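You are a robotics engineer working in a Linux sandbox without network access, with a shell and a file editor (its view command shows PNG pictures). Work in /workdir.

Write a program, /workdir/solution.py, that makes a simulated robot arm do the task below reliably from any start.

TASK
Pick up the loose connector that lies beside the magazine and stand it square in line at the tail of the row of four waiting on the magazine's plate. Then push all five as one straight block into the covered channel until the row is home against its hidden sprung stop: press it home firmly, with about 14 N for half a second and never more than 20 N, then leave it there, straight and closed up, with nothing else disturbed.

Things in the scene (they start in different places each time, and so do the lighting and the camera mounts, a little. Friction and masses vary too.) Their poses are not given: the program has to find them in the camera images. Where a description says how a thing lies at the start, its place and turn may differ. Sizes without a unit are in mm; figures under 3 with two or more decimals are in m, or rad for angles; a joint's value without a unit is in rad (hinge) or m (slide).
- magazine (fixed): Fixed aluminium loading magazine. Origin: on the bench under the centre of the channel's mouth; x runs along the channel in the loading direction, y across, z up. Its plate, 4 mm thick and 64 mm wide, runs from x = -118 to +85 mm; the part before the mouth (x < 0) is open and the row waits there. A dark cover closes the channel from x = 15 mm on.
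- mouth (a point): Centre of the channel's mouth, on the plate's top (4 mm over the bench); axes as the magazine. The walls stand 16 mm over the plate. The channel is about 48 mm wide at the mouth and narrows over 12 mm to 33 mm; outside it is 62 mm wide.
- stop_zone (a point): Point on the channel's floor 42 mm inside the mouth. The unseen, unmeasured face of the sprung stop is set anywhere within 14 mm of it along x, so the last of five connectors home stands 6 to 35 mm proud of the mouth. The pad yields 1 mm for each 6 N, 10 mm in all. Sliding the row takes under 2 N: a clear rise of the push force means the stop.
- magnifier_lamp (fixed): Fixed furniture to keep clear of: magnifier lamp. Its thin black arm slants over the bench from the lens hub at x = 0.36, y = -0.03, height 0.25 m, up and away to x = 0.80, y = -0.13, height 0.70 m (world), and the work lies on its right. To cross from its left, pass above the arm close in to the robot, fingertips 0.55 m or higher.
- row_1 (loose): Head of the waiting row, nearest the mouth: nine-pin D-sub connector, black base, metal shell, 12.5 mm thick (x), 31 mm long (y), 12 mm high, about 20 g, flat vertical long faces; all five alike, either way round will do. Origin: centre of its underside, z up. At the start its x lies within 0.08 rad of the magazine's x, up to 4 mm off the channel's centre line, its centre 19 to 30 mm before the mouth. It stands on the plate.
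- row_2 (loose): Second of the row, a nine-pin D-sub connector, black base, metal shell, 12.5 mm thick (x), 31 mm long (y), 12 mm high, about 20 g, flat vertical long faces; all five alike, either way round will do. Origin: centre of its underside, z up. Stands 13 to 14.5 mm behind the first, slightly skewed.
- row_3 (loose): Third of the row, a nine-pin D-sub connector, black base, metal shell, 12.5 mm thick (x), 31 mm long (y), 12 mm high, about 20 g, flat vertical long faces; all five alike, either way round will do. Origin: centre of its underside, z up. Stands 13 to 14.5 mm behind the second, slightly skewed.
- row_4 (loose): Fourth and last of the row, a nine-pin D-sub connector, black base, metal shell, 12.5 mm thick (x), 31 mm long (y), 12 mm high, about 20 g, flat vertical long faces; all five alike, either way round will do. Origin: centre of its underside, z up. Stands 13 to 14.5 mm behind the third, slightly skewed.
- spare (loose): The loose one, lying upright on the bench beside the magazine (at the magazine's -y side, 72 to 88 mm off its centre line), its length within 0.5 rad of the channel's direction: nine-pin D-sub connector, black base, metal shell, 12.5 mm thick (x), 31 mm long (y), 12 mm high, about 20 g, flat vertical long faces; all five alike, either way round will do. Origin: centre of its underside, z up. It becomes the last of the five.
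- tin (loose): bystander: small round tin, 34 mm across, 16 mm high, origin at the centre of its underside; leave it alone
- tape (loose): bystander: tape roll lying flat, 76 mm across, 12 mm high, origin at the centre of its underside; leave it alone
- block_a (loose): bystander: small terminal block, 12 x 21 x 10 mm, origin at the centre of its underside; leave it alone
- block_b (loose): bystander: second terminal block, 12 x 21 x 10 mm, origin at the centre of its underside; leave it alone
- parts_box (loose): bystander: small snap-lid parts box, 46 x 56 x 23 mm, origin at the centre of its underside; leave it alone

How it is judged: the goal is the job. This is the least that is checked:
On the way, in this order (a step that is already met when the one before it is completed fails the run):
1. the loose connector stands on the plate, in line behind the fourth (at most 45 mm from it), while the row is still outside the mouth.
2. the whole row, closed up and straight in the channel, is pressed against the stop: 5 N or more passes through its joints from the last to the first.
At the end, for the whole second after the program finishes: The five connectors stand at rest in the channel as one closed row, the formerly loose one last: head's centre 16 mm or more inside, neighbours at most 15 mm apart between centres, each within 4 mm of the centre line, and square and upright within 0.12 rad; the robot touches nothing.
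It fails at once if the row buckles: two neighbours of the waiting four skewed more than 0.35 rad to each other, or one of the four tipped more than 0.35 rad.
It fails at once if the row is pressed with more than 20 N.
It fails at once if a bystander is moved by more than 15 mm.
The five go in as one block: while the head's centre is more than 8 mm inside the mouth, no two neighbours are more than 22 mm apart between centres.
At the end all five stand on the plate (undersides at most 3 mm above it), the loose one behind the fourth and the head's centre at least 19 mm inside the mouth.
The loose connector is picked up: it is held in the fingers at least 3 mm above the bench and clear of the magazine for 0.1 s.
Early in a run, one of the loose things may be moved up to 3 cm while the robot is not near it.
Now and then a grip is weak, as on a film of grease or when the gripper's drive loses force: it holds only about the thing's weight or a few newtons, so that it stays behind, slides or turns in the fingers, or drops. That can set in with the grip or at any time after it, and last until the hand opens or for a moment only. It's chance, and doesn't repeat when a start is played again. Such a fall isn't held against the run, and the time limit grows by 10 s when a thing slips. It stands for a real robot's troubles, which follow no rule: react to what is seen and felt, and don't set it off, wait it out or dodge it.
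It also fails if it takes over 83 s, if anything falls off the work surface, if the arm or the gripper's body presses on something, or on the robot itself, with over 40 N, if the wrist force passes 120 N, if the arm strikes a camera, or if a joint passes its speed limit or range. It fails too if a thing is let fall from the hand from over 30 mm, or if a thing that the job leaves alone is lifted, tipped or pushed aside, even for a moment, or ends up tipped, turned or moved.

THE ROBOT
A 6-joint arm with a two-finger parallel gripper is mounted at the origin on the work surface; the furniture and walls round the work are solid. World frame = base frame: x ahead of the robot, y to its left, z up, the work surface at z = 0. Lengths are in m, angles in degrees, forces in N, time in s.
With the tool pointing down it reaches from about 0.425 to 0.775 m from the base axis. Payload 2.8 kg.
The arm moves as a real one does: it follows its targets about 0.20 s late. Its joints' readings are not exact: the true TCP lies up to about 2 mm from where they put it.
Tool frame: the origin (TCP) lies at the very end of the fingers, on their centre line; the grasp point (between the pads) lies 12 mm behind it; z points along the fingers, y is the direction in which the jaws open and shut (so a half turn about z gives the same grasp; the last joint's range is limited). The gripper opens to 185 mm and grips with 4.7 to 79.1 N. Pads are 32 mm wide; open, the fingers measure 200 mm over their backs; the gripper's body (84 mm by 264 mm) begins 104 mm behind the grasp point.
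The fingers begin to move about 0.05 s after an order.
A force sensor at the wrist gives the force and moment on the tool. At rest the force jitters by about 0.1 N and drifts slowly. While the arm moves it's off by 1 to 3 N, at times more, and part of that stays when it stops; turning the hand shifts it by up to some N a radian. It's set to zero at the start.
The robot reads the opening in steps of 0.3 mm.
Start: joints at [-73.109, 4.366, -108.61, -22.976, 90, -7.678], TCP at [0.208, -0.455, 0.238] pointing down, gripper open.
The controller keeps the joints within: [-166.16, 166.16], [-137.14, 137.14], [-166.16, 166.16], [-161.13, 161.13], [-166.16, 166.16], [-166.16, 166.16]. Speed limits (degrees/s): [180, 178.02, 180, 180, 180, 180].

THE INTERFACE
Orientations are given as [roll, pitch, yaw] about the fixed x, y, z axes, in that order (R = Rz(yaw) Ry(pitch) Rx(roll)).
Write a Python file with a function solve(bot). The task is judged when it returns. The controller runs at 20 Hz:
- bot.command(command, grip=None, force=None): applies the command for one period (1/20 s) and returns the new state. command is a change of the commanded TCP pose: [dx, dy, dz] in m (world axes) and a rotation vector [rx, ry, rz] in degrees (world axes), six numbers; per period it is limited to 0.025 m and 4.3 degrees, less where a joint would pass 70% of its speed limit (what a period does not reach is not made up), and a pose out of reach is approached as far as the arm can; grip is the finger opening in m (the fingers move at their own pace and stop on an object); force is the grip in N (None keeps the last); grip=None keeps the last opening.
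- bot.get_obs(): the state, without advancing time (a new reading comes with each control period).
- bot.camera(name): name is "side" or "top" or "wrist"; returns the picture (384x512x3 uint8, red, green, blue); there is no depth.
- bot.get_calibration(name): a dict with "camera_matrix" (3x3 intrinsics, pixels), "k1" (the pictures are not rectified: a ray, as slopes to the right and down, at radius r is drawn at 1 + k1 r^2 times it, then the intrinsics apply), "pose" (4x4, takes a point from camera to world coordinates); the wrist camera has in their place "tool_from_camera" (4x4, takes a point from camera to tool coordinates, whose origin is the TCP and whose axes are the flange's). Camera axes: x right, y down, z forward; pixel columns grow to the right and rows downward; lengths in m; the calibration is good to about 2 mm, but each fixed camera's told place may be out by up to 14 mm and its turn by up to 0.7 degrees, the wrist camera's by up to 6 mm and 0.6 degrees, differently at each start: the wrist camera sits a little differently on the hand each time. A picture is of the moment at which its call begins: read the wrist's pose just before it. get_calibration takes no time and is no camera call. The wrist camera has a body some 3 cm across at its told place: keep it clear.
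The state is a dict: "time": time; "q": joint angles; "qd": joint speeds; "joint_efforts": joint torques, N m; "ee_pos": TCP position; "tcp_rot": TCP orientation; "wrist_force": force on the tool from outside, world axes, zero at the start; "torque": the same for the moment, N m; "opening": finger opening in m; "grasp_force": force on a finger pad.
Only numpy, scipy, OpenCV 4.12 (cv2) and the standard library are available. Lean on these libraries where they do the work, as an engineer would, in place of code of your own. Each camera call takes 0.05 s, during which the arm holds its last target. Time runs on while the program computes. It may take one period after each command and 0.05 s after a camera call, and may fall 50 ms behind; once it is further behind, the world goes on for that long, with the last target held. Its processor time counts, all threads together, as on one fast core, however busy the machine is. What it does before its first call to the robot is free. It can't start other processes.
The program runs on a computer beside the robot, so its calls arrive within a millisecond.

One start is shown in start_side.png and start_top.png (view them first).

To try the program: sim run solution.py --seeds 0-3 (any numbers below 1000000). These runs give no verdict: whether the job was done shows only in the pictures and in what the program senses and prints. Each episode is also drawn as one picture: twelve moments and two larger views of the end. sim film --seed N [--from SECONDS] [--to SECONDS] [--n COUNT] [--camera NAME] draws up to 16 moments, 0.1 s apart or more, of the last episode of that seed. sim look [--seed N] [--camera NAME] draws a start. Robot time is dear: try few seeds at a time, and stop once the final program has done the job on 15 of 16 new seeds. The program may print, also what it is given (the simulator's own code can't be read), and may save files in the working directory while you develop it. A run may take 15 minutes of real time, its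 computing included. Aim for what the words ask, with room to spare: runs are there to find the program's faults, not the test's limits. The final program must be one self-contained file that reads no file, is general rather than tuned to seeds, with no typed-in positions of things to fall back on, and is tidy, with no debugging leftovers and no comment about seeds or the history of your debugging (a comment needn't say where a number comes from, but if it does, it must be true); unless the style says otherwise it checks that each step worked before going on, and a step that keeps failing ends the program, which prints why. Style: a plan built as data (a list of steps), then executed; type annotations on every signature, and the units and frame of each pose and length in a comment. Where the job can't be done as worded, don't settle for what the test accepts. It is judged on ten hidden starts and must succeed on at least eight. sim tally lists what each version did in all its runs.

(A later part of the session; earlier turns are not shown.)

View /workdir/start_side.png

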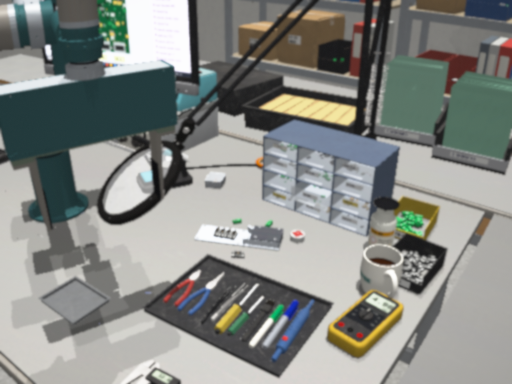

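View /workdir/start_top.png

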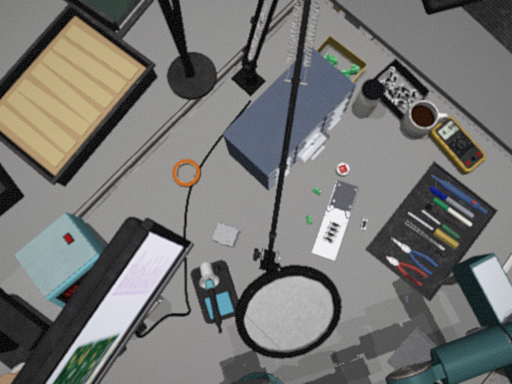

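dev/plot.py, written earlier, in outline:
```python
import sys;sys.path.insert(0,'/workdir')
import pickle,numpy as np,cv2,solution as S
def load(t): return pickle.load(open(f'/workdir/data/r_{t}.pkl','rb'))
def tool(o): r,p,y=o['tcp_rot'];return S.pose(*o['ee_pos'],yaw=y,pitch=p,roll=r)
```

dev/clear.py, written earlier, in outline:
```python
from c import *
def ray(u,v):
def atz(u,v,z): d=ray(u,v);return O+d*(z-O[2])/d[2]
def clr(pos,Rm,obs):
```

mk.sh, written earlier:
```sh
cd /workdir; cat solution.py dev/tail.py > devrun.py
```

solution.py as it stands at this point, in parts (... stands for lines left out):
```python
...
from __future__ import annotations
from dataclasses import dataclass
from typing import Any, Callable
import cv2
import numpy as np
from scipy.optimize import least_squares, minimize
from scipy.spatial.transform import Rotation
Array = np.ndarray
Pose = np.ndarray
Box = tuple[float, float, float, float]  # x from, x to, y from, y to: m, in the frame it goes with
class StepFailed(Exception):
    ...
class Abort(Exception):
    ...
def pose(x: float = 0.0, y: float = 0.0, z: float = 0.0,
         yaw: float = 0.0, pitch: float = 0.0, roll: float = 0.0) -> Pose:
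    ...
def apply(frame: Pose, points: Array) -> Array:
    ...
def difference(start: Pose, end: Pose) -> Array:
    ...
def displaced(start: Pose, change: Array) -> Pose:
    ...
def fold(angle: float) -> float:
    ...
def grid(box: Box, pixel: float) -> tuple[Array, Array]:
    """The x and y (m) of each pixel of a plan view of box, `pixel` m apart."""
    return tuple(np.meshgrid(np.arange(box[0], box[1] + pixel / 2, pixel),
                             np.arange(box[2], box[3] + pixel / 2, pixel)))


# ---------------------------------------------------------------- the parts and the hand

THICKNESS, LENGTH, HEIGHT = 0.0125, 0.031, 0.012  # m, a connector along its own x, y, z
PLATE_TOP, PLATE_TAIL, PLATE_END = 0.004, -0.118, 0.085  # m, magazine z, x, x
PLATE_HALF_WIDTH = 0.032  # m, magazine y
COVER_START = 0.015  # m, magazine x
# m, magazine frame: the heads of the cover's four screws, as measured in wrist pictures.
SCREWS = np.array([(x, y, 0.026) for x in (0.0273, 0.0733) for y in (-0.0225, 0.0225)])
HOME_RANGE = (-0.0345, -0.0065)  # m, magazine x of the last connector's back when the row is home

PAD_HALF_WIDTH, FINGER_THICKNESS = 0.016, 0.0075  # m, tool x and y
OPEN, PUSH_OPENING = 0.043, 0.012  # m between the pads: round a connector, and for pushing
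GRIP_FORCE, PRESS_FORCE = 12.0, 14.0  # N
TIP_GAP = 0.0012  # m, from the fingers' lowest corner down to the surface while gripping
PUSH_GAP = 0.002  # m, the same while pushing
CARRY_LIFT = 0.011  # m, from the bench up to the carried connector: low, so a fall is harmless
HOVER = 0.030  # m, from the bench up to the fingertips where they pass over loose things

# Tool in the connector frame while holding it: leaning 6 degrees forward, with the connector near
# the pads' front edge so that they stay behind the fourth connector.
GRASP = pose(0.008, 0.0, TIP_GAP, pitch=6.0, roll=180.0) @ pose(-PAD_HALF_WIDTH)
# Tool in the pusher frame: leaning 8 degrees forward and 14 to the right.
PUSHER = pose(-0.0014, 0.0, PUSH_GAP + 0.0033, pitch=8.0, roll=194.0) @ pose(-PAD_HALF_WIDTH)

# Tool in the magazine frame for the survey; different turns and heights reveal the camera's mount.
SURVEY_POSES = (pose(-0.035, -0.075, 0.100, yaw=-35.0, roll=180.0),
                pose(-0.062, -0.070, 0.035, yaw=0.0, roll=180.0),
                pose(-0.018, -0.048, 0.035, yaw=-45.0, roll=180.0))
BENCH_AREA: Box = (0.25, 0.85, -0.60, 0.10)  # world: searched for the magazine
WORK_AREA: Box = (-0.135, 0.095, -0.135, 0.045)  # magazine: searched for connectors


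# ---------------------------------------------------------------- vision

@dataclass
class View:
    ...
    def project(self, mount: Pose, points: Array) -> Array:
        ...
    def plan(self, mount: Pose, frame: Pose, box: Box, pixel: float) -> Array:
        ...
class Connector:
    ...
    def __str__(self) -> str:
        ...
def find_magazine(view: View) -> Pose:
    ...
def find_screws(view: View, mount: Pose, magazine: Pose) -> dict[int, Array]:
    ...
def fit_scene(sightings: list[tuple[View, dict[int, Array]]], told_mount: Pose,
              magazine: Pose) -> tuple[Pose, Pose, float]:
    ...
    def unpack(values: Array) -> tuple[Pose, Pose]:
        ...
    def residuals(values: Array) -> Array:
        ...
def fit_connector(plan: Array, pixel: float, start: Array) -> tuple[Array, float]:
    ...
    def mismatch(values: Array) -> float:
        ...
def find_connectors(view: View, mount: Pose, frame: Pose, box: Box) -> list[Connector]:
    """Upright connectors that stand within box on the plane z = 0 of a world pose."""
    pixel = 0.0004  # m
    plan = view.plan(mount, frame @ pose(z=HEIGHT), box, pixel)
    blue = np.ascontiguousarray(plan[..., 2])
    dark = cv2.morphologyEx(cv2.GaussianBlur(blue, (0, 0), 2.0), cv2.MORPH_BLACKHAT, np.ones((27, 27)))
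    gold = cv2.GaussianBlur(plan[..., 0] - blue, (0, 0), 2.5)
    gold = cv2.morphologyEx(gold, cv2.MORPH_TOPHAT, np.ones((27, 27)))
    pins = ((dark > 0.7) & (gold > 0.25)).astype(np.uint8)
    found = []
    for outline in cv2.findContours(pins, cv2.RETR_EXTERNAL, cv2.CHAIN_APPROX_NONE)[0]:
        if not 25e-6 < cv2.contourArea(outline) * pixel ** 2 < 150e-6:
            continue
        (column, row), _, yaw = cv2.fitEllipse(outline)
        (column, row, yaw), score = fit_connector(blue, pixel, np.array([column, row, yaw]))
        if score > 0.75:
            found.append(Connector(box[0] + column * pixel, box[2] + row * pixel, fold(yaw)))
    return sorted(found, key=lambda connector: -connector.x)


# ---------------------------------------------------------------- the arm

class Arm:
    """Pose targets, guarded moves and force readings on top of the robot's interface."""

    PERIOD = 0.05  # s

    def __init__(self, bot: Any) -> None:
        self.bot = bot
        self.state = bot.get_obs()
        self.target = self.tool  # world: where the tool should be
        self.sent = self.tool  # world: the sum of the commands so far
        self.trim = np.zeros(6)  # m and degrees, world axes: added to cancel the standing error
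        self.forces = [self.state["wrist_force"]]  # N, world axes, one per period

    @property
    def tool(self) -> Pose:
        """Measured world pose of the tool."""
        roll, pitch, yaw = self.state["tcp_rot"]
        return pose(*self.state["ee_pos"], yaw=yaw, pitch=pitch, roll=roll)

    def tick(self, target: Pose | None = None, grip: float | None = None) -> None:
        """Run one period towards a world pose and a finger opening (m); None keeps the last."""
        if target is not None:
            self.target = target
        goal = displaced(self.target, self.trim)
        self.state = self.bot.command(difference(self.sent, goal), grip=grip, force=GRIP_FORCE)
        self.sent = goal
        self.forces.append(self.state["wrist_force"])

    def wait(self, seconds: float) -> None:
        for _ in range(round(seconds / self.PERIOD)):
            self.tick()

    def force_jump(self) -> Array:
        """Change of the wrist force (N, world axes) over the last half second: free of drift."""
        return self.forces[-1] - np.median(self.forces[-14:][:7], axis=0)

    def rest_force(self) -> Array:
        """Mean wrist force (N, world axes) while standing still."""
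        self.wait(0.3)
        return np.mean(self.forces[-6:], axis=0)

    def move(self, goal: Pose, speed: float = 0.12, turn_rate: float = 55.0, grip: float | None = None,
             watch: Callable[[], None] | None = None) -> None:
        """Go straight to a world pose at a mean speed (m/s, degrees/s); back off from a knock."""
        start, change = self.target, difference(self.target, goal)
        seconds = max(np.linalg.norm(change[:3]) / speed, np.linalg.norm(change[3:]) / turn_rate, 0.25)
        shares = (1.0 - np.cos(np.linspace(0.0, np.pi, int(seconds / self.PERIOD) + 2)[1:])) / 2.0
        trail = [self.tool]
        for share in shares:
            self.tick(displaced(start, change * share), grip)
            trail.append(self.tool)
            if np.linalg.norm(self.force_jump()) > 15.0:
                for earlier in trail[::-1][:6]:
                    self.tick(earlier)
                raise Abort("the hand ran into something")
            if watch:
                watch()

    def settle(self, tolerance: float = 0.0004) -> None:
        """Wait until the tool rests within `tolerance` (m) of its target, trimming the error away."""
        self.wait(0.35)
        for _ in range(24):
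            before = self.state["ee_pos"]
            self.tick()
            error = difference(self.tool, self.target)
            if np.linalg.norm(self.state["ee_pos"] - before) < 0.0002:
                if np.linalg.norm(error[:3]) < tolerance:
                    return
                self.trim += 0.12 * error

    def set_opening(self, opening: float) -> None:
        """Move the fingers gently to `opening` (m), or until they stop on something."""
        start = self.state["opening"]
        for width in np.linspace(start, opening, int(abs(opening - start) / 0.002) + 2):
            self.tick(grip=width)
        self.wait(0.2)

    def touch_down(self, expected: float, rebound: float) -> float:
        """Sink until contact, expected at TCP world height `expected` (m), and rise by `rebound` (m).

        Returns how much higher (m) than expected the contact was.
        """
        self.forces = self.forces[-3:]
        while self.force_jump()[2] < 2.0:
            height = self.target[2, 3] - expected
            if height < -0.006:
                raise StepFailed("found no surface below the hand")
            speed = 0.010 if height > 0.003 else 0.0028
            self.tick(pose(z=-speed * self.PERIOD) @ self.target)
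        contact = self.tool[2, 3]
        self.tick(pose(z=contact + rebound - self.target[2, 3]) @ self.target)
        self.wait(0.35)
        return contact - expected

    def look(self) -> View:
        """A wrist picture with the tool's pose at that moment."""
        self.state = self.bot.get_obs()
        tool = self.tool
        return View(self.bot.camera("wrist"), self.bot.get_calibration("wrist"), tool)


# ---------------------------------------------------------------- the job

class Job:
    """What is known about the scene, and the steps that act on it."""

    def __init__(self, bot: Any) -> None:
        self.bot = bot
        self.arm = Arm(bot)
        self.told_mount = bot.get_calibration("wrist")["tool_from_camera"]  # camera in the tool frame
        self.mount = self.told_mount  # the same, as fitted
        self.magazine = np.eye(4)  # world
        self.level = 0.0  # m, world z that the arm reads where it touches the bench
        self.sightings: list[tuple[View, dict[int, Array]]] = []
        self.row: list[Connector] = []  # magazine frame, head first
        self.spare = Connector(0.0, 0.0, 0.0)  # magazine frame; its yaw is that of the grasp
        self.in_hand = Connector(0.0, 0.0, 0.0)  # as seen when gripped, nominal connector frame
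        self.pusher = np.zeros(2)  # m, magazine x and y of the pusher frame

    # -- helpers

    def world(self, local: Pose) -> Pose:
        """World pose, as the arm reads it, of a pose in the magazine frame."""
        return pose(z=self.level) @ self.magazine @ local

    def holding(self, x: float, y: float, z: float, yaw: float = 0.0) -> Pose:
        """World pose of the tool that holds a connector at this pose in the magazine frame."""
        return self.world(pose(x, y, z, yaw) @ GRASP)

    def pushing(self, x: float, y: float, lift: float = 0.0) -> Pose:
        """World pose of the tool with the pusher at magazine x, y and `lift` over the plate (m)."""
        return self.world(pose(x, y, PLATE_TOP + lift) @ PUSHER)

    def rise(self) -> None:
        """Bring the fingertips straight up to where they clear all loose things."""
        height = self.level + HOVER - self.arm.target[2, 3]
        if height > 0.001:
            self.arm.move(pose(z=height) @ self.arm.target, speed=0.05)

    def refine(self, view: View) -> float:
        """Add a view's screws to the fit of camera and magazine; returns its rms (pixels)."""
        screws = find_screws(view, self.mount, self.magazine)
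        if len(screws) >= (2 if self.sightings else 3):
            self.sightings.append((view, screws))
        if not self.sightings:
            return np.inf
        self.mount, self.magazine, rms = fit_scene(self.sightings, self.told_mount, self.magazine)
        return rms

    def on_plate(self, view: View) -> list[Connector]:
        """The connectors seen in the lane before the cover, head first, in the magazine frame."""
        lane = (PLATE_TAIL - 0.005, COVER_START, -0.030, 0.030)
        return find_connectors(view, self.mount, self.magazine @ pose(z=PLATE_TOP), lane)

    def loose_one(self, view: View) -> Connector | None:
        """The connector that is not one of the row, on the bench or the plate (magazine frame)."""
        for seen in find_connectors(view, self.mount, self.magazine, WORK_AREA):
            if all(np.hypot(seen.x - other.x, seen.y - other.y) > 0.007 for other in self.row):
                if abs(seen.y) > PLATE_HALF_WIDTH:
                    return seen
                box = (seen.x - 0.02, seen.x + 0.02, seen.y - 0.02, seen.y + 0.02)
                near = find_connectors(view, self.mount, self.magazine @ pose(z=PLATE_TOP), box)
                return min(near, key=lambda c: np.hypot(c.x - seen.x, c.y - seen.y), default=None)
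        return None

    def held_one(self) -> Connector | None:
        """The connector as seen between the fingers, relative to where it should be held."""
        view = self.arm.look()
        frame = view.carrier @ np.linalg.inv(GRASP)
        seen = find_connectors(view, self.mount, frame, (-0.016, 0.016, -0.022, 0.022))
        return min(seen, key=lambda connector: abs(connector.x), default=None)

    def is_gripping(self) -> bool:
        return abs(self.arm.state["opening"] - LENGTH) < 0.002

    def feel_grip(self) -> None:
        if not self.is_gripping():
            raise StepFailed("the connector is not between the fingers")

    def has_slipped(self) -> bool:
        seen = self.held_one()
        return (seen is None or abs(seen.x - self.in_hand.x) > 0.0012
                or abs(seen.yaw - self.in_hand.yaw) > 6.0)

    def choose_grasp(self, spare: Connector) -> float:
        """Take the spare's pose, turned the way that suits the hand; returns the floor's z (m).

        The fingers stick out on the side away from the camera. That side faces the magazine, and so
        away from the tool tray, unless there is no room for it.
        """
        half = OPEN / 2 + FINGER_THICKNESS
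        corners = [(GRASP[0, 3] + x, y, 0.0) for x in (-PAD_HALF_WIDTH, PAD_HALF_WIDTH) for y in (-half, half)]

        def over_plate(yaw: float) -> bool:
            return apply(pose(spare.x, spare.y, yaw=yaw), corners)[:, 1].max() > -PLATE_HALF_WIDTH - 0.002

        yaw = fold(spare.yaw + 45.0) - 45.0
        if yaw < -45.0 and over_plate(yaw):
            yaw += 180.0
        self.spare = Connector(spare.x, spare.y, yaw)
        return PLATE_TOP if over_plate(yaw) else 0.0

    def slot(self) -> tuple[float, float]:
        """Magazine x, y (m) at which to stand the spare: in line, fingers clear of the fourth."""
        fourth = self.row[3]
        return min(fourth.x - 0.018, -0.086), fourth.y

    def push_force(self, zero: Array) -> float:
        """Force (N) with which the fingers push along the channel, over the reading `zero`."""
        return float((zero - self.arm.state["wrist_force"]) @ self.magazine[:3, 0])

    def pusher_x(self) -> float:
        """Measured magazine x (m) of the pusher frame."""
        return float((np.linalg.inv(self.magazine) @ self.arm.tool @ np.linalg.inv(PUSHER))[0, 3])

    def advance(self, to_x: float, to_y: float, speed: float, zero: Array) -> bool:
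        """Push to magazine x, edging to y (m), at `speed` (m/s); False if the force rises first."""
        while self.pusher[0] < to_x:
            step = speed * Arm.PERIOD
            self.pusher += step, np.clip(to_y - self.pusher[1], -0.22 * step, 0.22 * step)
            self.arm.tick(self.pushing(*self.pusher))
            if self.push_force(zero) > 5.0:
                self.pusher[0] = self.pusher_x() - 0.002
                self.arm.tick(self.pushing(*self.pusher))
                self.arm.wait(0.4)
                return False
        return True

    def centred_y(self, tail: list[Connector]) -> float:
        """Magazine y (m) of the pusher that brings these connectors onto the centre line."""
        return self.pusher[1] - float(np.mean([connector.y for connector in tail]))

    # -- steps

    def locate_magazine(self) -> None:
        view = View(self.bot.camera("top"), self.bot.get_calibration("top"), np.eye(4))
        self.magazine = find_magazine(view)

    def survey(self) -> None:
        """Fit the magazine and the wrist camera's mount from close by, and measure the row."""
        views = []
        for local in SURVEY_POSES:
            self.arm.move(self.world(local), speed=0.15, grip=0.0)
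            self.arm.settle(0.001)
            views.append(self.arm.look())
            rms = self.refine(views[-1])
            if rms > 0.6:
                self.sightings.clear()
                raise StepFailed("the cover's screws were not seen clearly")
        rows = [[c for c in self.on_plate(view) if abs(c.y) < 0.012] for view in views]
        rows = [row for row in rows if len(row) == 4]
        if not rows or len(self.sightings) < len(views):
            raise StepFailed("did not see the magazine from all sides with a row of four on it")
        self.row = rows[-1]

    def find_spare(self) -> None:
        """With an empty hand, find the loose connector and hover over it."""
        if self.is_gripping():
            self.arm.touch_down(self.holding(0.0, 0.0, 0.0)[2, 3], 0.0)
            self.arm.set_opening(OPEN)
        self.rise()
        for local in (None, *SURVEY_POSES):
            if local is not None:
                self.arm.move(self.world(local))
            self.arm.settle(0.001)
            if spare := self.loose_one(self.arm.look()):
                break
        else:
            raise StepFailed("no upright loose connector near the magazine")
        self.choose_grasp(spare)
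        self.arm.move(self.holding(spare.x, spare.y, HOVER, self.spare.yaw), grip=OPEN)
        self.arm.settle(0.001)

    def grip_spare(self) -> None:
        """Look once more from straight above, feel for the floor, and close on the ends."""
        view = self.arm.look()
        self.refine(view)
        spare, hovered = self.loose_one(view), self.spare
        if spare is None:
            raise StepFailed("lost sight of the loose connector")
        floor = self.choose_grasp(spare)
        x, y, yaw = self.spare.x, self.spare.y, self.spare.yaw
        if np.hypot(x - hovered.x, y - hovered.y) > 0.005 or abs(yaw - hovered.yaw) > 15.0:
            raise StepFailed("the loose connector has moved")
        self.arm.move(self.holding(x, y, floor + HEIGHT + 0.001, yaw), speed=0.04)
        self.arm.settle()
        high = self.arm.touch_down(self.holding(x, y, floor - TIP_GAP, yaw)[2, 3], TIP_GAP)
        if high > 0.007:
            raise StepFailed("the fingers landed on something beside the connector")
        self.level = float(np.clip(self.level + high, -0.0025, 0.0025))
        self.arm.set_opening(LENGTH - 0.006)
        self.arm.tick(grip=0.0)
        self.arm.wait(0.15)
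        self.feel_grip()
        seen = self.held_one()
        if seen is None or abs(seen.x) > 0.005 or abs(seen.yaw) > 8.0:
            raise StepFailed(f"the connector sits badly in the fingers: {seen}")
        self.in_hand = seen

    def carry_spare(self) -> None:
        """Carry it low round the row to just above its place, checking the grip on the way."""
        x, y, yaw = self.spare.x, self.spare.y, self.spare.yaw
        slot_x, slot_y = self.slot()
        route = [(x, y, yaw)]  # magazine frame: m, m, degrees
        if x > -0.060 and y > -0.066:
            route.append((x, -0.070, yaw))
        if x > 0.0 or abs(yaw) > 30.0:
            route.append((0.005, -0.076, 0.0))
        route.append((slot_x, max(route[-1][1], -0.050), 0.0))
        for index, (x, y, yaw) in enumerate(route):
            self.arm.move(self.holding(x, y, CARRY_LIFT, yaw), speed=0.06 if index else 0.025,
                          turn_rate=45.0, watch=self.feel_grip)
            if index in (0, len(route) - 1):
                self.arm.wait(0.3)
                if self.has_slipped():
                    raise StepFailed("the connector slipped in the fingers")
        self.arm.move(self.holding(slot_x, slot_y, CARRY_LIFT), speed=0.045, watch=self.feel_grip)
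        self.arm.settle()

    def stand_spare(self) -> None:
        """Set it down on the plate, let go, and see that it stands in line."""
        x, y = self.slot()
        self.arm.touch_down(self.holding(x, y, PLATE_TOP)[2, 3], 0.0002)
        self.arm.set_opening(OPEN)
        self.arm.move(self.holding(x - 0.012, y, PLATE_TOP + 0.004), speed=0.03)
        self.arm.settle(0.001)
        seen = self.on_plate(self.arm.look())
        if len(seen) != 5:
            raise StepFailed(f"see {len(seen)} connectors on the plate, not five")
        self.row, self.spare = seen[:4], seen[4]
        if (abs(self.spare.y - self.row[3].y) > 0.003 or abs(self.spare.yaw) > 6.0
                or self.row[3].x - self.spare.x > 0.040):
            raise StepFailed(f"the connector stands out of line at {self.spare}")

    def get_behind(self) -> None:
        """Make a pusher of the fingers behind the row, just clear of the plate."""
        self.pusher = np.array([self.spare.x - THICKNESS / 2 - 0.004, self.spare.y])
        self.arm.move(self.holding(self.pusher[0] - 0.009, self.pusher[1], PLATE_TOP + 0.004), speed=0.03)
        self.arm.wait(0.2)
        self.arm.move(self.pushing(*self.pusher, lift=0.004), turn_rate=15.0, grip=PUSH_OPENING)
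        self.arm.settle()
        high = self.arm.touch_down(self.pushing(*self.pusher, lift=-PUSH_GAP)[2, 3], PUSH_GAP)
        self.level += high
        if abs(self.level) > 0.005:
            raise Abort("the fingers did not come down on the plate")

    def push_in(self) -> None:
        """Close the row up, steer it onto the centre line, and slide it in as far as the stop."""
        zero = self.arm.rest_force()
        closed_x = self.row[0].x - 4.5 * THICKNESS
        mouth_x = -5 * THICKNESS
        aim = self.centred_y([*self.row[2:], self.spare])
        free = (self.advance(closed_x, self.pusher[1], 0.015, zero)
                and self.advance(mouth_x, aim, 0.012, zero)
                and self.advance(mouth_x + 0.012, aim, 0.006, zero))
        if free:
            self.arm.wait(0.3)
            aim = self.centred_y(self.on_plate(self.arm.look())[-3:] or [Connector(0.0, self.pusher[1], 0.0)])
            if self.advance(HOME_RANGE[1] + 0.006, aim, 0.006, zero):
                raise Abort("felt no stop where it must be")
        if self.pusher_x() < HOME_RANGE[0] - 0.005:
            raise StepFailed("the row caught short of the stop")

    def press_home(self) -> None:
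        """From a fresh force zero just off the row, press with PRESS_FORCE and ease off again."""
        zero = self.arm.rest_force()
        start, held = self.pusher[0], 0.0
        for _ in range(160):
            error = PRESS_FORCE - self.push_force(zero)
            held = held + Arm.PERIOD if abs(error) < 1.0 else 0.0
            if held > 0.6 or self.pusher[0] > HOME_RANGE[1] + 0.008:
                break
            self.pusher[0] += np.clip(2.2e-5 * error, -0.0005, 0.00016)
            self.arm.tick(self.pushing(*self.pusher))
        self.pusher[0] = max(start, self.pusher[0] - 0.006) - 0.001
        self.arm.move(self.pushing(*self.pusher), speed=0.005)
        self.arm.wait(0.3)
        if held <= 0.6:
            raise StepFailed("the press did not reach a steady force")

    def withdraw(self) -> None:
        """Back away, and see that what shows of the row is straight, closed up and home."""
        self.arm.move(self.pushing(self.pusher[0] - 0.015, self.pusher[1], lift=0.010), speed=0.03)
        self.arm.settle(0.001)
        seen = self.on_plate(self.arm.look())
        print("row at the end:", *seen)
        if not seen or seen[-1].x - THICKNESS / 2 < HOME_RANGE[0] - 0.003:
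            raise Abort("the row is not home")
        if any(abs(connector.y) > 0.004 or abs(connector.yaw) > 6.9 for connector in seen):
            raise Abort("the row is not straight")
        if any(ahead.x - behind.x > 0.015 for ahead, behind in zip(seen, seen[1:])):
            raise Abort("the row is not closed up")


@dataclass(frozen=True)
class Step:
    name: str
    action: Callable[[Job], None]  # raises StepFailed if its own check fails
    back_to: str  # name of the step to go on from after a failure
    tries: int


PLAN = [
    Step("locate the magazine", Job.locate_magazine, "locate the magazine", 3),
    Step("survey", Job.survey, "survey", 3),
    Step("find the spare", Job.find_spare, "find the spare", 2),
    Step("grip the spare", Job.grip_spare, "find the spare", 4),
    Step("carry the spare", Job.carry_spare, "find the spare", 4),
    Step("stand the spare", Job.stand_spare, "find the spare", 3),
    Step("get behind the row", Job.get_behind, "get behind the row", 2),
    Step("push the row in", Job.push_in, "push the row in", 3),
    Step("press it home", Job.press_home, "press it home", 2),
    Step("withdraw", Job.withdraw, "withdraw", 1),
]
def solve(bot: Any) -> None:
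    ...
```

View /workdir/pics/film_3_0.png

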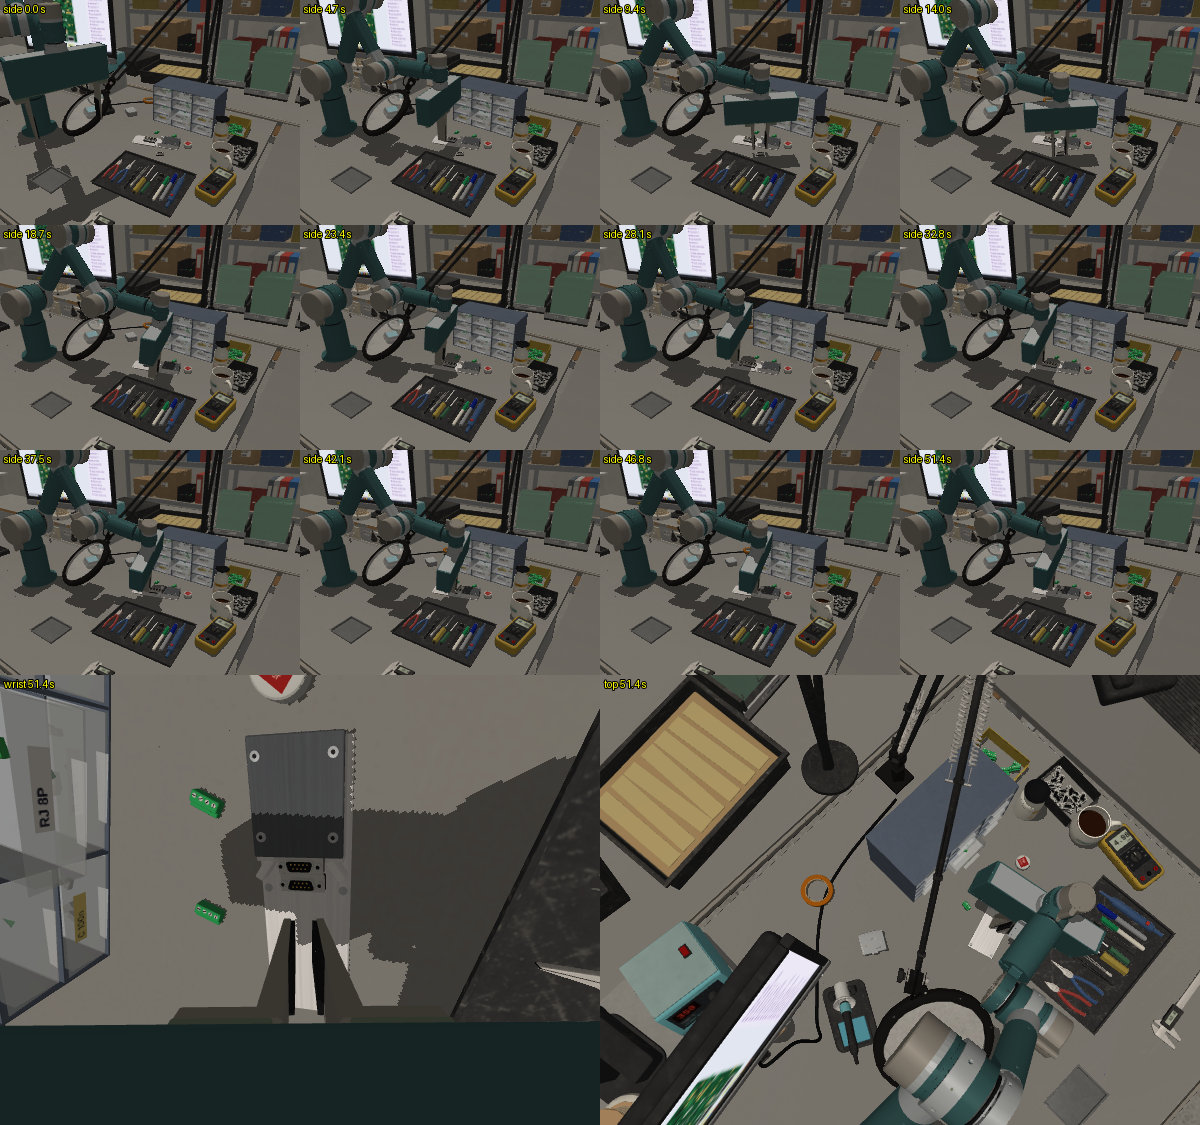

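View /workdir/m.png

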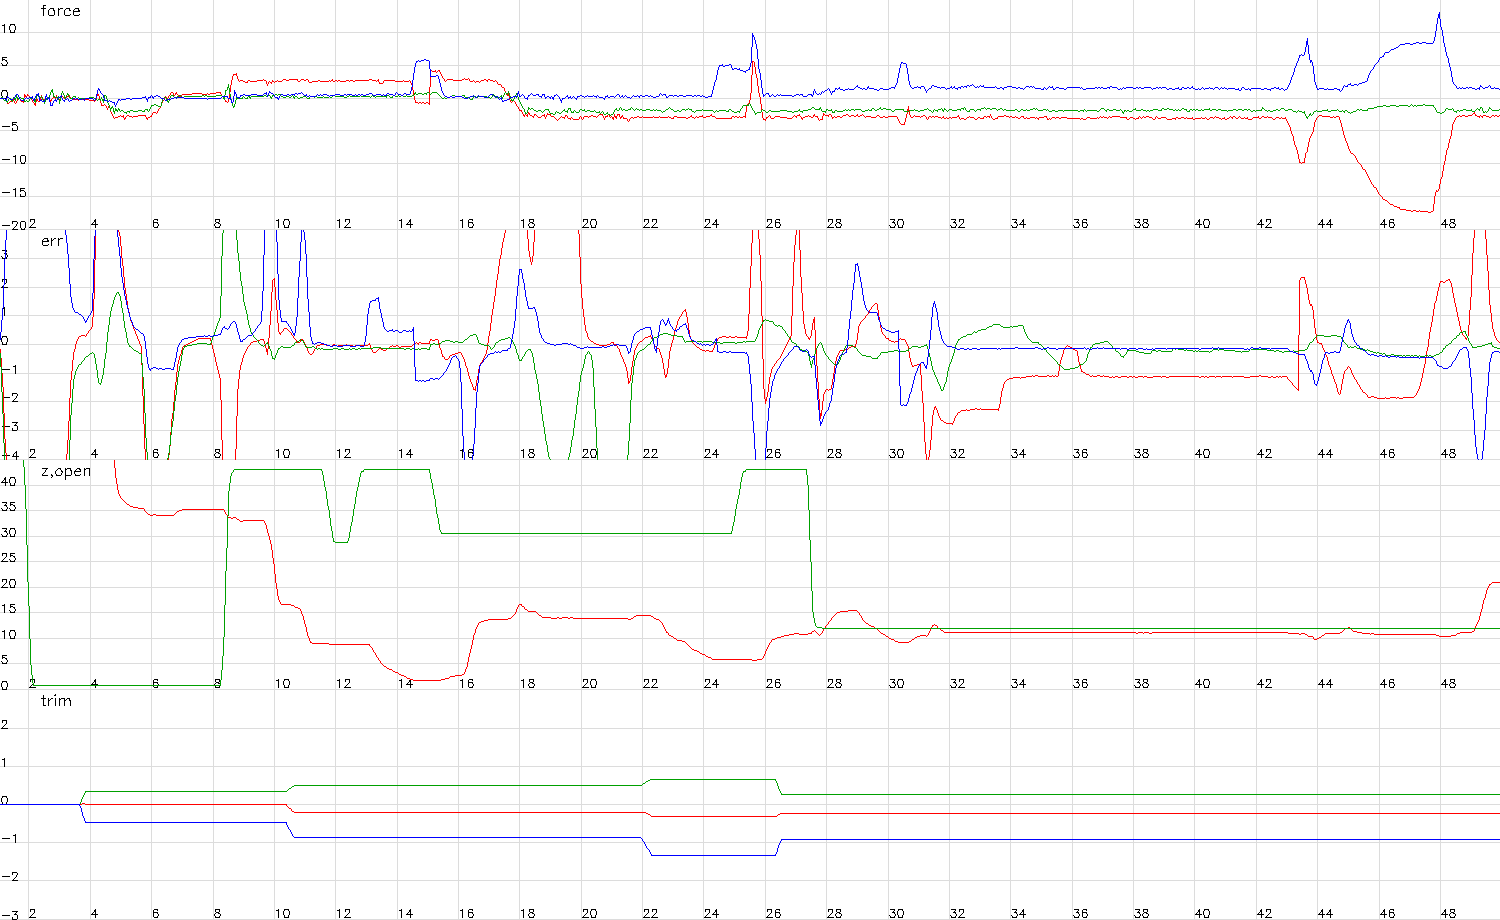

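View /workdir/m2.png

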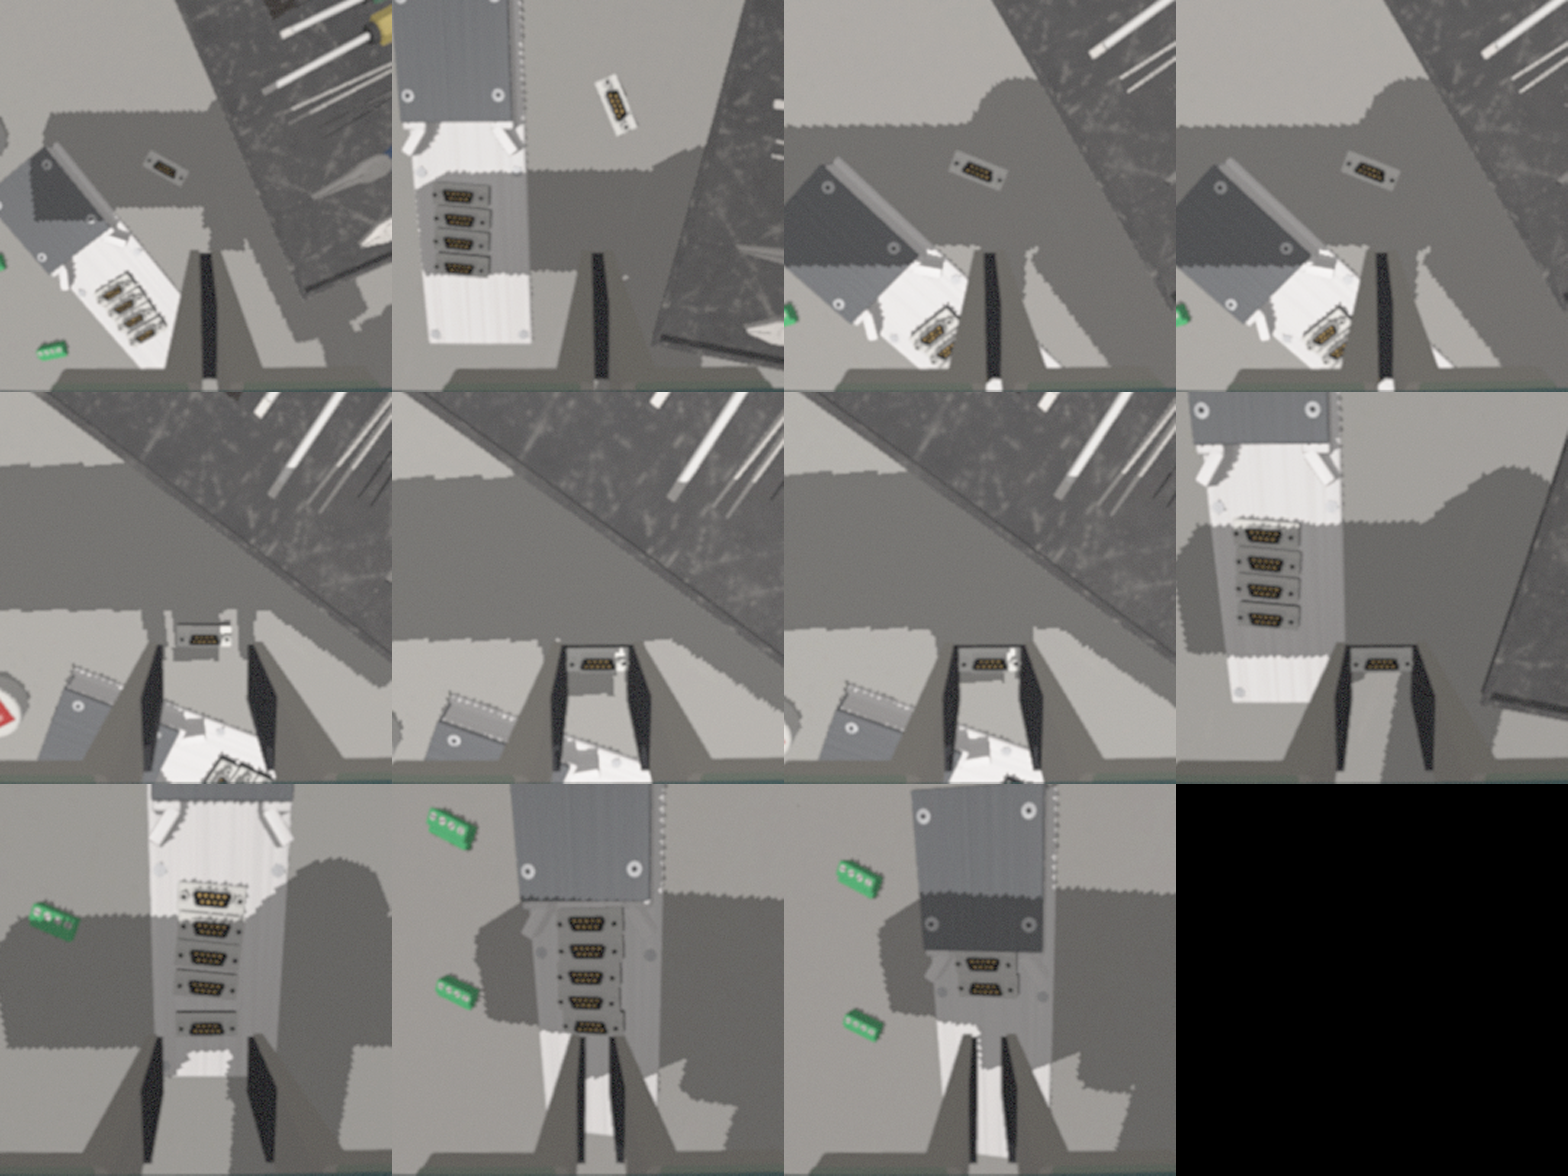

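```bash
cd /workdir/dev; cat > press.py <<'E'
from plot import *
np.set_printoptions(precision=2,suppress=True,linewidth=170)
d=load(sys.argv[1]);Rm=d['mag'][:3,:3]
L=[l for l in d['log'] if l['step']=='push the row in'][-30:]+[l for l in d['log'] if l['step']=='press it home']
z=[l for l in d['log'] if l['step']=='press it home'][:6];f0=np.mean([l['wrist_force'] for l in z],0);m0=np.mean([l['torque'] for l in z],0)
for l in L[::2]:
    P=np.linalg.inv(d['mag'])@tool(l)@np.linalg.inv(S.PUSHER)
    print(round(l['time'],2),P[:3,3]*1e3,(l['wrist_force']-f0)@Rm,(l['torque']-m0)@Rm*1e3)
L=[l for l in d['log'] if l['step']=='get behind the row']
f0=L[-22]['wrist_force'];m0=L[-22]['torque']
for l in L[-10:]:print((l['wrist_force']-f0)@Rm,(l['torque']-m0)@Rm*1e3)
print(S.PUSHER)
E
python3 press.py 532_246
```

```text
42.36 [-13.82  -1.59   3.5 ] [ 0.59  0.02 -0.96] [ -31.19 -103.36  -34.56]
42.46 [-13.26  -1.58   3.49] [ 0.41  0.06 -1.02] [ -15.64 -120.29  -30.89]
42.56 [-12.65  -1.6    3.49] [ 0.13  0.16 -0.79] [ -32.7  -100.04  -26.06]
42.66 [-12.04  -1.59   3.51] [ 0.46  0.28 -0.81] [ -25.66 -105.57  -21.99]
42.76 [-11.44  -1.62   3.5 ] [ 0.32  0.17 -0.89] [ -39.93 -105.39  -35.21]
42.86 [-10.83  -1.66   3.51] [ 0.27  0.43 -0.77] [ -16.86 -115.93  -20.86]
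42.96 [-10.24  -1.63   3.5 ] [ 0.38  0.24 -0.87] [ -35.84 -108.47  -27.54]
43.06 [-9.74 -1.61  3.45] [-0.49  0.28 -0.26] [-5.77 77.96 18.5 ]
43.16 [-9.26 -1.62  3.38] [-1.84  0.29  0.74] [ 52.91 432.73 108.41]
43.26 [-8.8  -1.61  3.34] [-3.5   0.06  2.15] [100.3  843.65 210.4 ]
43.36 [-8.32 -1.61  3.27] [-5.43  0.16  3.5 ] [ 184.88 1340.32  322.23]
43.46 [-8.   -1.6   3.27] [-6.53  0.01  4.4 ] [ 221.27 1595.54  377.09]
43.56 [-8.01 -1.58  3.27] [-6.39  0.1   4.46] [ 218.99 1593.36  381.33]
43.66 [-8.41 -1.52  3.02] [-4.73 -1.03  6.8 ] [ 180.09 1222.37  312.02]
43.76 [-8.98 -1.31  2.66] [-2.47 -0.32  3.2 ] [ 80.09 578.76 140.19]
43.86 [-9.18 -1.25  2.51] [-1.66 -0.22  2.37] [ 75.76 394.38  94.6 ]
43.96 [-10.06  -1.11   2.17] [ 0.23  0.13 -0.4 ] [-15.32 -67.73 -23.59]
44.06 [-10.3   -1.06   2.53] [ 0.69  0.03 -0.81] [ -14.07 -161.77  -30.53]
44.16 [-10.26  -1.08   3.02] [ 0.55  0.21 -0.76] [ -18.92 -154.21  -41.04]
44.26 [-10.18  -1.09   3.34] [ 0.64  0.25 -0.92] [ -24.79 -165.16  -35.94]
44.36 [-10.19  -1.09   3.33] [ 0.58  0.09 -0.92] [ -20.88 -147.86  -37.9 ]
44.46 [-10.19  -1.08   3.34] [ 0.44  0.18 -0.89] [ -18.33 -151.03  -40.59]
44.56 [-10.16  -1.07   3.37] [ 0.5   0.21 -0.83] [ -18.65 -156.83  -46.79]
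44.66 [-10.17  -1.08   3.37] [ 0.66  0.33 -0.98] [ -17.39 -155.26  -43.1 ]
44.76 [-9.96 -1.12  3.48] [-0.09 -0.   -1.16] [-54.34 -49.76 -15.82]
44.86 [-8.87 -1.32  4.17] [-2.43 -0.07 -0.33] [-47.6  569.44 129.54]
44.96 [-8.44 -1.43  4.47] [-3.6  -0.02 -0.55] [-62.49 874.45 217.39]
45.06 [-8.1  -1.46  4.35] [-4.83 -0.24 -0.07] [ -29.29 1167.72  271.35]
45.16 [-8.04 -1.47  3.86] [-5.24  0.01 -0.36] [  -6.17 1260.47  298.48]
45.26 [-7.91 -1.48  3.69] [-5.76  0.14 -0.22] [  12.81 1399.54  343.15]
45.36 [-7.77 -1.52  3.56] [-6.54  0.2  -0.  ] [  32.43 1572.79  389.  ]
45.46 [-7.63 -1.53  3.44] [-7.23  0.26  0.07] [  52.58 1718.28  424.86]
45.56 [-7.45 -1.57  3.36] [-7.7   0.17  0.27] [  93.13 1866.6   459.98]
45.66 [-7.31 -1.58  3.25] [-8.61  0.46  1.15] [ 171.24 2087.51  508.52]
45.76 [-7.07 -1.62  3.26] [-9.61  0.56  1.96] [ 223.15 2314.96  574.15]
45.86 [-6.92 -1.64  3.22] [-10.31   0.67   2.68] [ 282.13 2502.73  629.15]
45.96 [-6.77 -1.67  3.19] [-10.79   0.8    3.12] [ 345.69 2674.41  667.21]
46.06 [-6.64 -1.69  3.2 ] [-11.5    0.74   3.95] [ 381.51 2843.88  702.59]
46.16 [-6.53 -1.7   3.18] [-12.03   0.87   4.17] [ 421.04 2965.38  722.98]
46.26 [-6.45 -1.74  3.17] [-12.3    0.78   4.79] [ 458.02 3065.34  753.79]
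46.36 [-6.37 -1.74  3.17] [-12.81   0.9    4.99] [ 477.61 3158.16  772.45]
46.46 [-6.29 -1.73  3.18] [-12.97   0.96   5.21] [ 499.45 3217.75  793.5 ]
46.56 [-6.29 -1.75  3.13] [-13.16   0.87   5.56] [ 523.93 3285.24  806.01]
46.66 [-6.26 -1.75  3.13] [-13.35   0.92   5.75] [ 531.38 3326.16  806.02]
46.76 [-6.23 -1.78  3.13] [-13.65   0.89   5.94] [ 549.1  3372.25  836.08]
46.86 [-6.18 -1.79  3.14] [-13.56   0.96   6.06] [ 548.61 3391.15  831.62]
46.96 [-6.17 -1.76  3.14] [-13.82   0.84   6.11] [ 568.15 3420.85  837.09]
47.06 [-6.18 -1.76  3.13] [-13.88   1.03   6.01] [ 563.81 3426.08  827.66]
47.16 [-6.17 -1.76  3.13] [-13.75   0.94   6.14] [ 564.01 3437.22  842.55]
47.26 [-6.18 -1.78  3.12] [-13.87   0.94   6.17] [ 569.67 3455.91  839.5 ]
47.36 [-6.18 -1.78  3.12] [-13.88   0.94   6.04] [ 575.23 3449.01  848.05]
47.46 [-6.17 -1.78  3.12] [-13.89   1.03   6.27] [ 576.05 3452.64  836.63]
47.56 [-6.17 -1.77  3.14] [-13.88   0.94   6.09] [ 573.3  3460.67  837.67]
47.66 [-6.17 -1.74  3.14] [-14.     0.95   6.15] [ 572.13 3442.17  855.25]
47.76 [-6.16 -1.77  3.11] [-13.79   1.01   6.2 ] [ 584.14 3452.25  852.43]
47.86 [-6.42 -1.73  3.  ] [-10.67   0.24   8.45] [ 486.98 2781.19  697.61]
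47.96 [-6.7  -1.67  2.81] [-10.47  -0.19  10.76] [ 558.02 2740.55  685.88]
48.06 [-7.25 -1.6   2.8 ] [-8.49 -0.18  7.86] [ 426.68 2245.88  569.8 ]
48.16 [-7.88 -1.47  2.75] [-5.85  0.15  5.16] [ 382.63 1493.82  385.05]
48.26 [-8.34 -1.38  2.79] [-4.01  0.36  3.71] [ 348.04 1036.34  252.99]
48.36 [-8.84 -1.3   2.9 ] [-2.11  0.31  1.69] [172.2  553.21 137.81]
48.46 [-9.67 -1.16  3.07] [-0.19  0.09 -0.23] [-5.29 53.49 11.29]
48.56 [-10.29  -1.04   3.31] [ 0.53  0.19 -0.74] [ -24.38 -168.2   -36.3 ]
48.66 [-10.72  -0.95   3.48] [ 0.67  0.11 -0.72] [ -18.18 -151.8   -40.07]
48.76 [-10.98  -0.91   3.53] [ 0.78  0.28 -0.81] [ -15.7  -166.58  -47.77]
48.86 [-11.12  -1.04   3.54] [ 0.65  0.26 -0.67] [ -12.29 -174.28  -42.01]
[-0.33 -0.03  1.47] [63.78 75.72 21.87]
[-0.78  0.08  2.31] [126.86 213.01  43.86]
[-1.31  0.06  3.83] [189.36 387.33  69.56]
[-1.34 -0.05  4.32] [191.85 399.91  66.75]
[-1.4   0.01  4.25] [190.86 416.22  62.2 ]
[-1.35 -0.22  4.16] [194.06 408.04  65.35]
[-0.21 -0.29  3.98] [144.62 126.77  24.66]
[ 1.31 -0.34  2.01] [   2.12 -334.72  -69.33]
[ 0.19 -0.11  1.03] [  13.04 -112.7   -21.22]
[-0.38 -0.07  0.57] [ 13.69 -17.41  -2.95]
[[ 0.99 -0.03 -0.14 -0.02]
 [-0.   -0.97  0.24  0.  ]
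 [-0.14 -0.24 -0.96  0.01]
 [ 0.    0.    0.    1.  ]]
```

```bash
cd /workdir; python3 - <<'E'
s=open('solution.py').read()
def rep(a,b):
    global s
    assert s.count(a)==1,(s.count(a),a)
    s=s.replace(a,b)
def between(a,b,new):
    global s
    i=s.index(a);j=s.index(b,i);s=s[:i]+new+s[j:]
rep("OPEN, PUSH_OPENING = 0.043, 0.012  # m between the pads: round a connector, and for pushing",
    "OPEN, RELEASE, PUSH_OPENING = 0.043, 0.038, 0.012  # m between the pads: to pick, let go, push")
between("        contact = self.tool[2, 3]\n","        return contact - expected","""        contact = self.tool[2, 3]
        goal = pose(z=contact + rebound - self.target[2, 3]) @ self.target
        for _ in range(16):  # joint friction holds the hand down unless the target overshoots
            short = goal[2, 3] - self.tool[2, 3]
            self.tick(pose(z=max(short, 0.0)) @ goal)
            if short < 0.0005:
                break
        self.tick(goal)
        self.wait(0.2)
""")
rep("""        self.pusher = np.zeros(2)  # m, magazine x and y of the pusher frame
""","""        self.hang = 0.0  # m, how much lower than planned the connector sits in the fingers
        self.pusher = np.zeros(3)  # m: magazine x and y of the pusher frame, and its lift off the plate
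""")
rep("return self.world(pose(x, y, z, yaw) @ GRASP)","return self.world(pose(x, y, z + self.hang, yaw) @ GRASP)")
rep("def pushing(self, x: float, y: float, lift: float = 0.0)","def pushing(self, x: float, y: float, lift: float)")
rep("""        return abs(self.arm.state["opening"] - LENGTH) < 0.002
""","""        \"\"\"True if the fingers rest on a connector's ends; its shell is a little shorter than its base.\"\"\"
        return LENGTH - 0.0035 < self.arm.state["opening"] < LENGTH + 0.002
""")
between("    def push_force(","    def pusher_x","""    def push_force(self, zero: Array) -> tuple[float, float]:
        \"\"\"Force (N) with which the fingers push along the channel and down, over the reading `zero`.\"\"\"
        force = self.arm.state["wrist_force"] - zero
        return -float(force @ self.magazine[:3, 0]), float(force[2])

""")
between("    def advance(","    # -- steps","""    def advance(self, to_x: float, to_y: float, speed: float) -> bool:
        \"\"\"Push to magazine x, edging to y (m), at `speed` (m/s); back off, False, if the force rises.

        The sideways slope is small enough for friction to take the whole row along.
        \"\"\"
        zero, step = self.arm.rest_force(), speed * Arm.PERIOD
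        while self.pusher[0] < to_x:
            self.pusher += step, np.clip(to_y - self.pusher[1], -0.22 * step, 0.22 * step), 0.0
            self.arm.tick(self.pushing(*self.pusher))
            if self.push_force(zero)[0] > 5.0:
                self.pusher[0] = self.pusher_x() - 0.003
                self.arm.tick(self.pushing(*self.pusher))
                self.arm.settle(0.001)
                return False
        return True

    def press(self, force: float, zero: Array) -> float:
        \"\"\"One period of force control along the channel; returns the force (N) over the reading `zero`.

        The hand also rises until it hardly bears down, so that friction takes little of the push.
        \"\"\"
        along, down = self.push_force(zero)
        self.pusher[0] += np.clip(2.4e-5 * (force - along), -0.0003, 0.00016)
        self.pusher[2] = np.clip(self.pusher[2] + 2e-5 * (down - 1.5), 0.0, 0.002)
        self.arm.tick(self.pushing(*self.pusher))
        return along

""")
rep("""            self.arm.set_opening(OPEN)
        self.rise()""","""            self.arm.set_opening(RELEASE)
        self.hang = 0.0
        self.rise()""")
rep("""        self.level = float(np.clip(self.level + high, -0.0025, 0.0025))
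""","""        touched = self.level + floor + high
        self.level = float(np.clip(self.level + high, -0.0025, 0.0025))
        self.hang = max(touched - self.level - (PLATE_TOP if y > -PLATE_HALF_WIDTH else 0.0), 0.0)
""")
rep("""        self.arm.set_opening(OPEN)
        self.arm.move(self.holding(x - 0.012""","""        self.arm.set_opening(RELEASE)
        self.hang = 0.0
        self.arm.move(self.holding(x - 0.012""")
between("    def get_behind(","    def withdraw(","""    def get_behind(self) -> None:
        \"\"\"Make a pusher of the fingers behind the row, just clear of the plate.\"\"\"
        x, y = self.spare.x - THICKNESS / 2 - 0.003, self.spare.y
        self.arm.move(self.holding(x - 0.008, y, PLATE_TOP + 0.004), speed=0.03)
        self.arm.wait(0.2)
        self.arm.move(self.pushing(x, y, 0.003), turn_rate=15.0, grip=PUSH_OPENING)
        self.arm.settle()
        high = self.arm.touch_down(self.pushing(x, y, -PUSH_GAP)[2, 3], PUSH_GAP)
        if abs(self.level + high) > 0.005:
            raise StepFailed("the fingers did not come down on the plate")
        self.level += high
        self.pusher = np.array([x, y, 0.0])

    def close_up(self) -> None:
        \"\"\"Push the gaps out of the row, until the head is about to move.\"\"\"
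        if not self.advance(self.row[0].x - 4.5 * THICKNESS, self.pusher[1], 0.015):
            raise StepFailed("the row resisted while closing up")

    def push_in(self) -> None:
        \"\"\"Slide the row in as far as the stop, steering its tail onto the centre line by eye.\"\"\"
        for to_x, speed in PUSH_STAGES:
            if self.pusher[0] >= to_x:
                continue
            self.arm.wait(0.25)
            tail = self.on_plate(self.arm.look())[-3:]
            if not tail:
                raise StepFailed("lost sight of the row")
            if not self.advance(to_x, self.pusher[1] - np.mean([c.y for c in tail]), speed):
                break
        else:
            raise Abort("felt no stop where it must be")
        if self.pusher[0] < HOME_RANGE[0] - 0.004:
            raise StepFailed("the row caught short of the stop")

    def press_home(self) -> None:
        \"\"\"From a fresh force zero just off the row, hold PRESS_FORCE, then ease off slowly.\"\"\"
        zero, held = self.arm.rest_force(), []
        for _ in range(160):
            force = self.press(PRESS_FORCE, zero)
            held = [*held, force] if abs(force - PRESS_FORCE) < 1.0 else []
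            if len(held) * Arm.PERIOD > PRESS_TIME or self.pusher[0] > PUSH_STAGES[-1][0] + 0.004:
                break
        for _ in range(60):
            if self.press(-4.0, zero) < 1.0:
                break
        self.arm.wait(0.3)
        if len(held) * Arm.PERIOD <= PRESS_TIME:
            raise StepFailed("the press did not reach a steady force")
        print(f"pressed with {np.mean(held):.1f} N for {len(held) * Arm.PERIOD:.2f} s")

""")
rep("lift=0.010), speed","0.010), speed")
rep("GRIP_FORCE, PRESS_FORCE = 12.0, 14.0  # N\n","GRIP_FORCE, PRESS_FORCE = 12.0, 14.3  # N; the press includes the row's sliding friction\nPRESS_TIME = 0.6  # s\n")
rep("BENCH_AREA: Box","""# Magazine x of the pusher (m) and speed (m/s): head at the mouth, head through the funnel, past home.
PUSH_STAGES = ((-0.062, 0.012), (-0.047, 0.007), (HOME_RANGE[1] + 0.009, 0.006))
BENCH_AREA: Box""")
rep("""    Step("push the row in",""","""    Step("close the row up", Job.close_up, "close the row up", 2),
    Step("push the row in",""")
open('solution.py','w').write(s)
E
cat > dev/post.py <<'E'
from plot import *
import clear
from scipy.spatial.transform import Rotation as R
sh=np.array([-.0073,.0033,0])
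for tag in sys.argv[1:]:
    d=load(tag);L=d['log'];res={}
    for l in L[::2]:
        Ti=np.linalg.inv(tool(l))
        for n,ob in(('lamp',clear.lamp),('front',clear.dr)):
            q=abs(S.apply(Ti,ob+sh)-[0,0,-.165])-[.042,.132,.049];c=(np.linalg.norm(np.maximum(q,0),axis=1)+np.minimum(q.max(1),0)).min()*1e3
            if c<res.get(n,(1e9,))[0]:res[n]=(round(c),l['step'])
    P=[l for l in L if l['step']=='press it home'];out=''
    if P:
        f0=np.mean([l['wrist_force'] for l in P[:6]],0);F=(np.array([l['wrist_force'] for l in P])-f0)@d['mag'][:3,:3];i=F[:,0].argmin()
        f1=(np.mean([l['wrist_force'] for l in L[-5:]],0)-f0)@d['mag'][:3,:3]
        out=f'press max {F[i].round(1)} Fz range {F[:,2].min():.1f} {F[:,2].max():.1f} zero after {f1.round(1)}'
    print(tag,res,out)
E
sh dev/mk.sh; sim run devrun.py --seeds 1,18,20
```

```text
seed 1: ran (26.89 s, 3.49 s of it while the program computed)
  peaks (forces smoothed over 0.04 s; joint_speed as a share of its limit): {'wrist_N': 1.57, 'joint_speed': 0.47}
  printed:
    [7.4] survey: mag [  0.477  -0.196 -11.072] row (-25.2 mm, -3.4 mm, 0.4 deg) (-39.2 mm, -2.9 mm, 0.1 deg) (-53.4 mm, -3.1 mm, -0.7 deg) (-67.4 mm, -3.4 mm, 1.2 deg)
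    [14.8] grip the spare: (42.0 mm, -76.2 mm, -102.3 deg) inhand (0.0 mm, 0.0 mm, 0.0 deg) level 0.0 open 43.1
    14.8 s, grip the spare: lost sight of the loose connector
    20.2 s, find the spare: no upright loose connector near the magazine
    25.4 s, find the spare: no upright loose connector near the magazine
    stopped: could not find the spare
    log 477_196
seed 18: ran (7.15 s, 1.15 s of it while the program computed)
  peaks (forces smoothed over 0.04 s; joint_speed as a share of its limit): {'wrist_N': 0.67, 'joint_speed': 0.15}
  printed:
    [4.2] survey: mag [  0.508  -0.15  -30.   ] row 
    4.2 s, survey: the cover's screws were not seen clearly
    [5.0] survey: mag [  0.508  -0.15  -30.   ] row 
    5.0 s, survey: the cover's screws were not seen clearly
    [5.8] survey: mag [  0.508  -0.15  -30.   ] row 
    5.8 s, survey: the cover's screws were not seen clearly
    stopped: could not survey
    log 508_150
seed 20: ran (17.28 s, 1.58 s of it while the program computed)
  peaks (forces smoothed over 0.04 s; joint_speed as a share of its limit): {'wrist_N': 1.87, 'joint_speed': 0.46}
  printed:
    [7.0] survey: mag [  0.569  -0.305 -18.999] row 
    7.0 s, survey: did not see the magazine from all sides with a row of four on it
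    [11.4] survey: mag [  0.569  -0.305 -19.082] row 
    11.4 s, survey: did not see the magazine from all sides with a row of four on it
    [15.8] survey: mag [  0.569  -0.305 -19.026] row 
    15.8 s, survey: did not see the magazine from all sides with a row of four on it
    stopped: could not survey
    log 569_305
seed 1 drawn, picture: /workdir/pics/film_6_1.png
seed 18 drawn, picture: /workdir/pics/film_6_18.png
seed 20 drawn, picture: /workdir/pics/film_6_20.png
3 run
```

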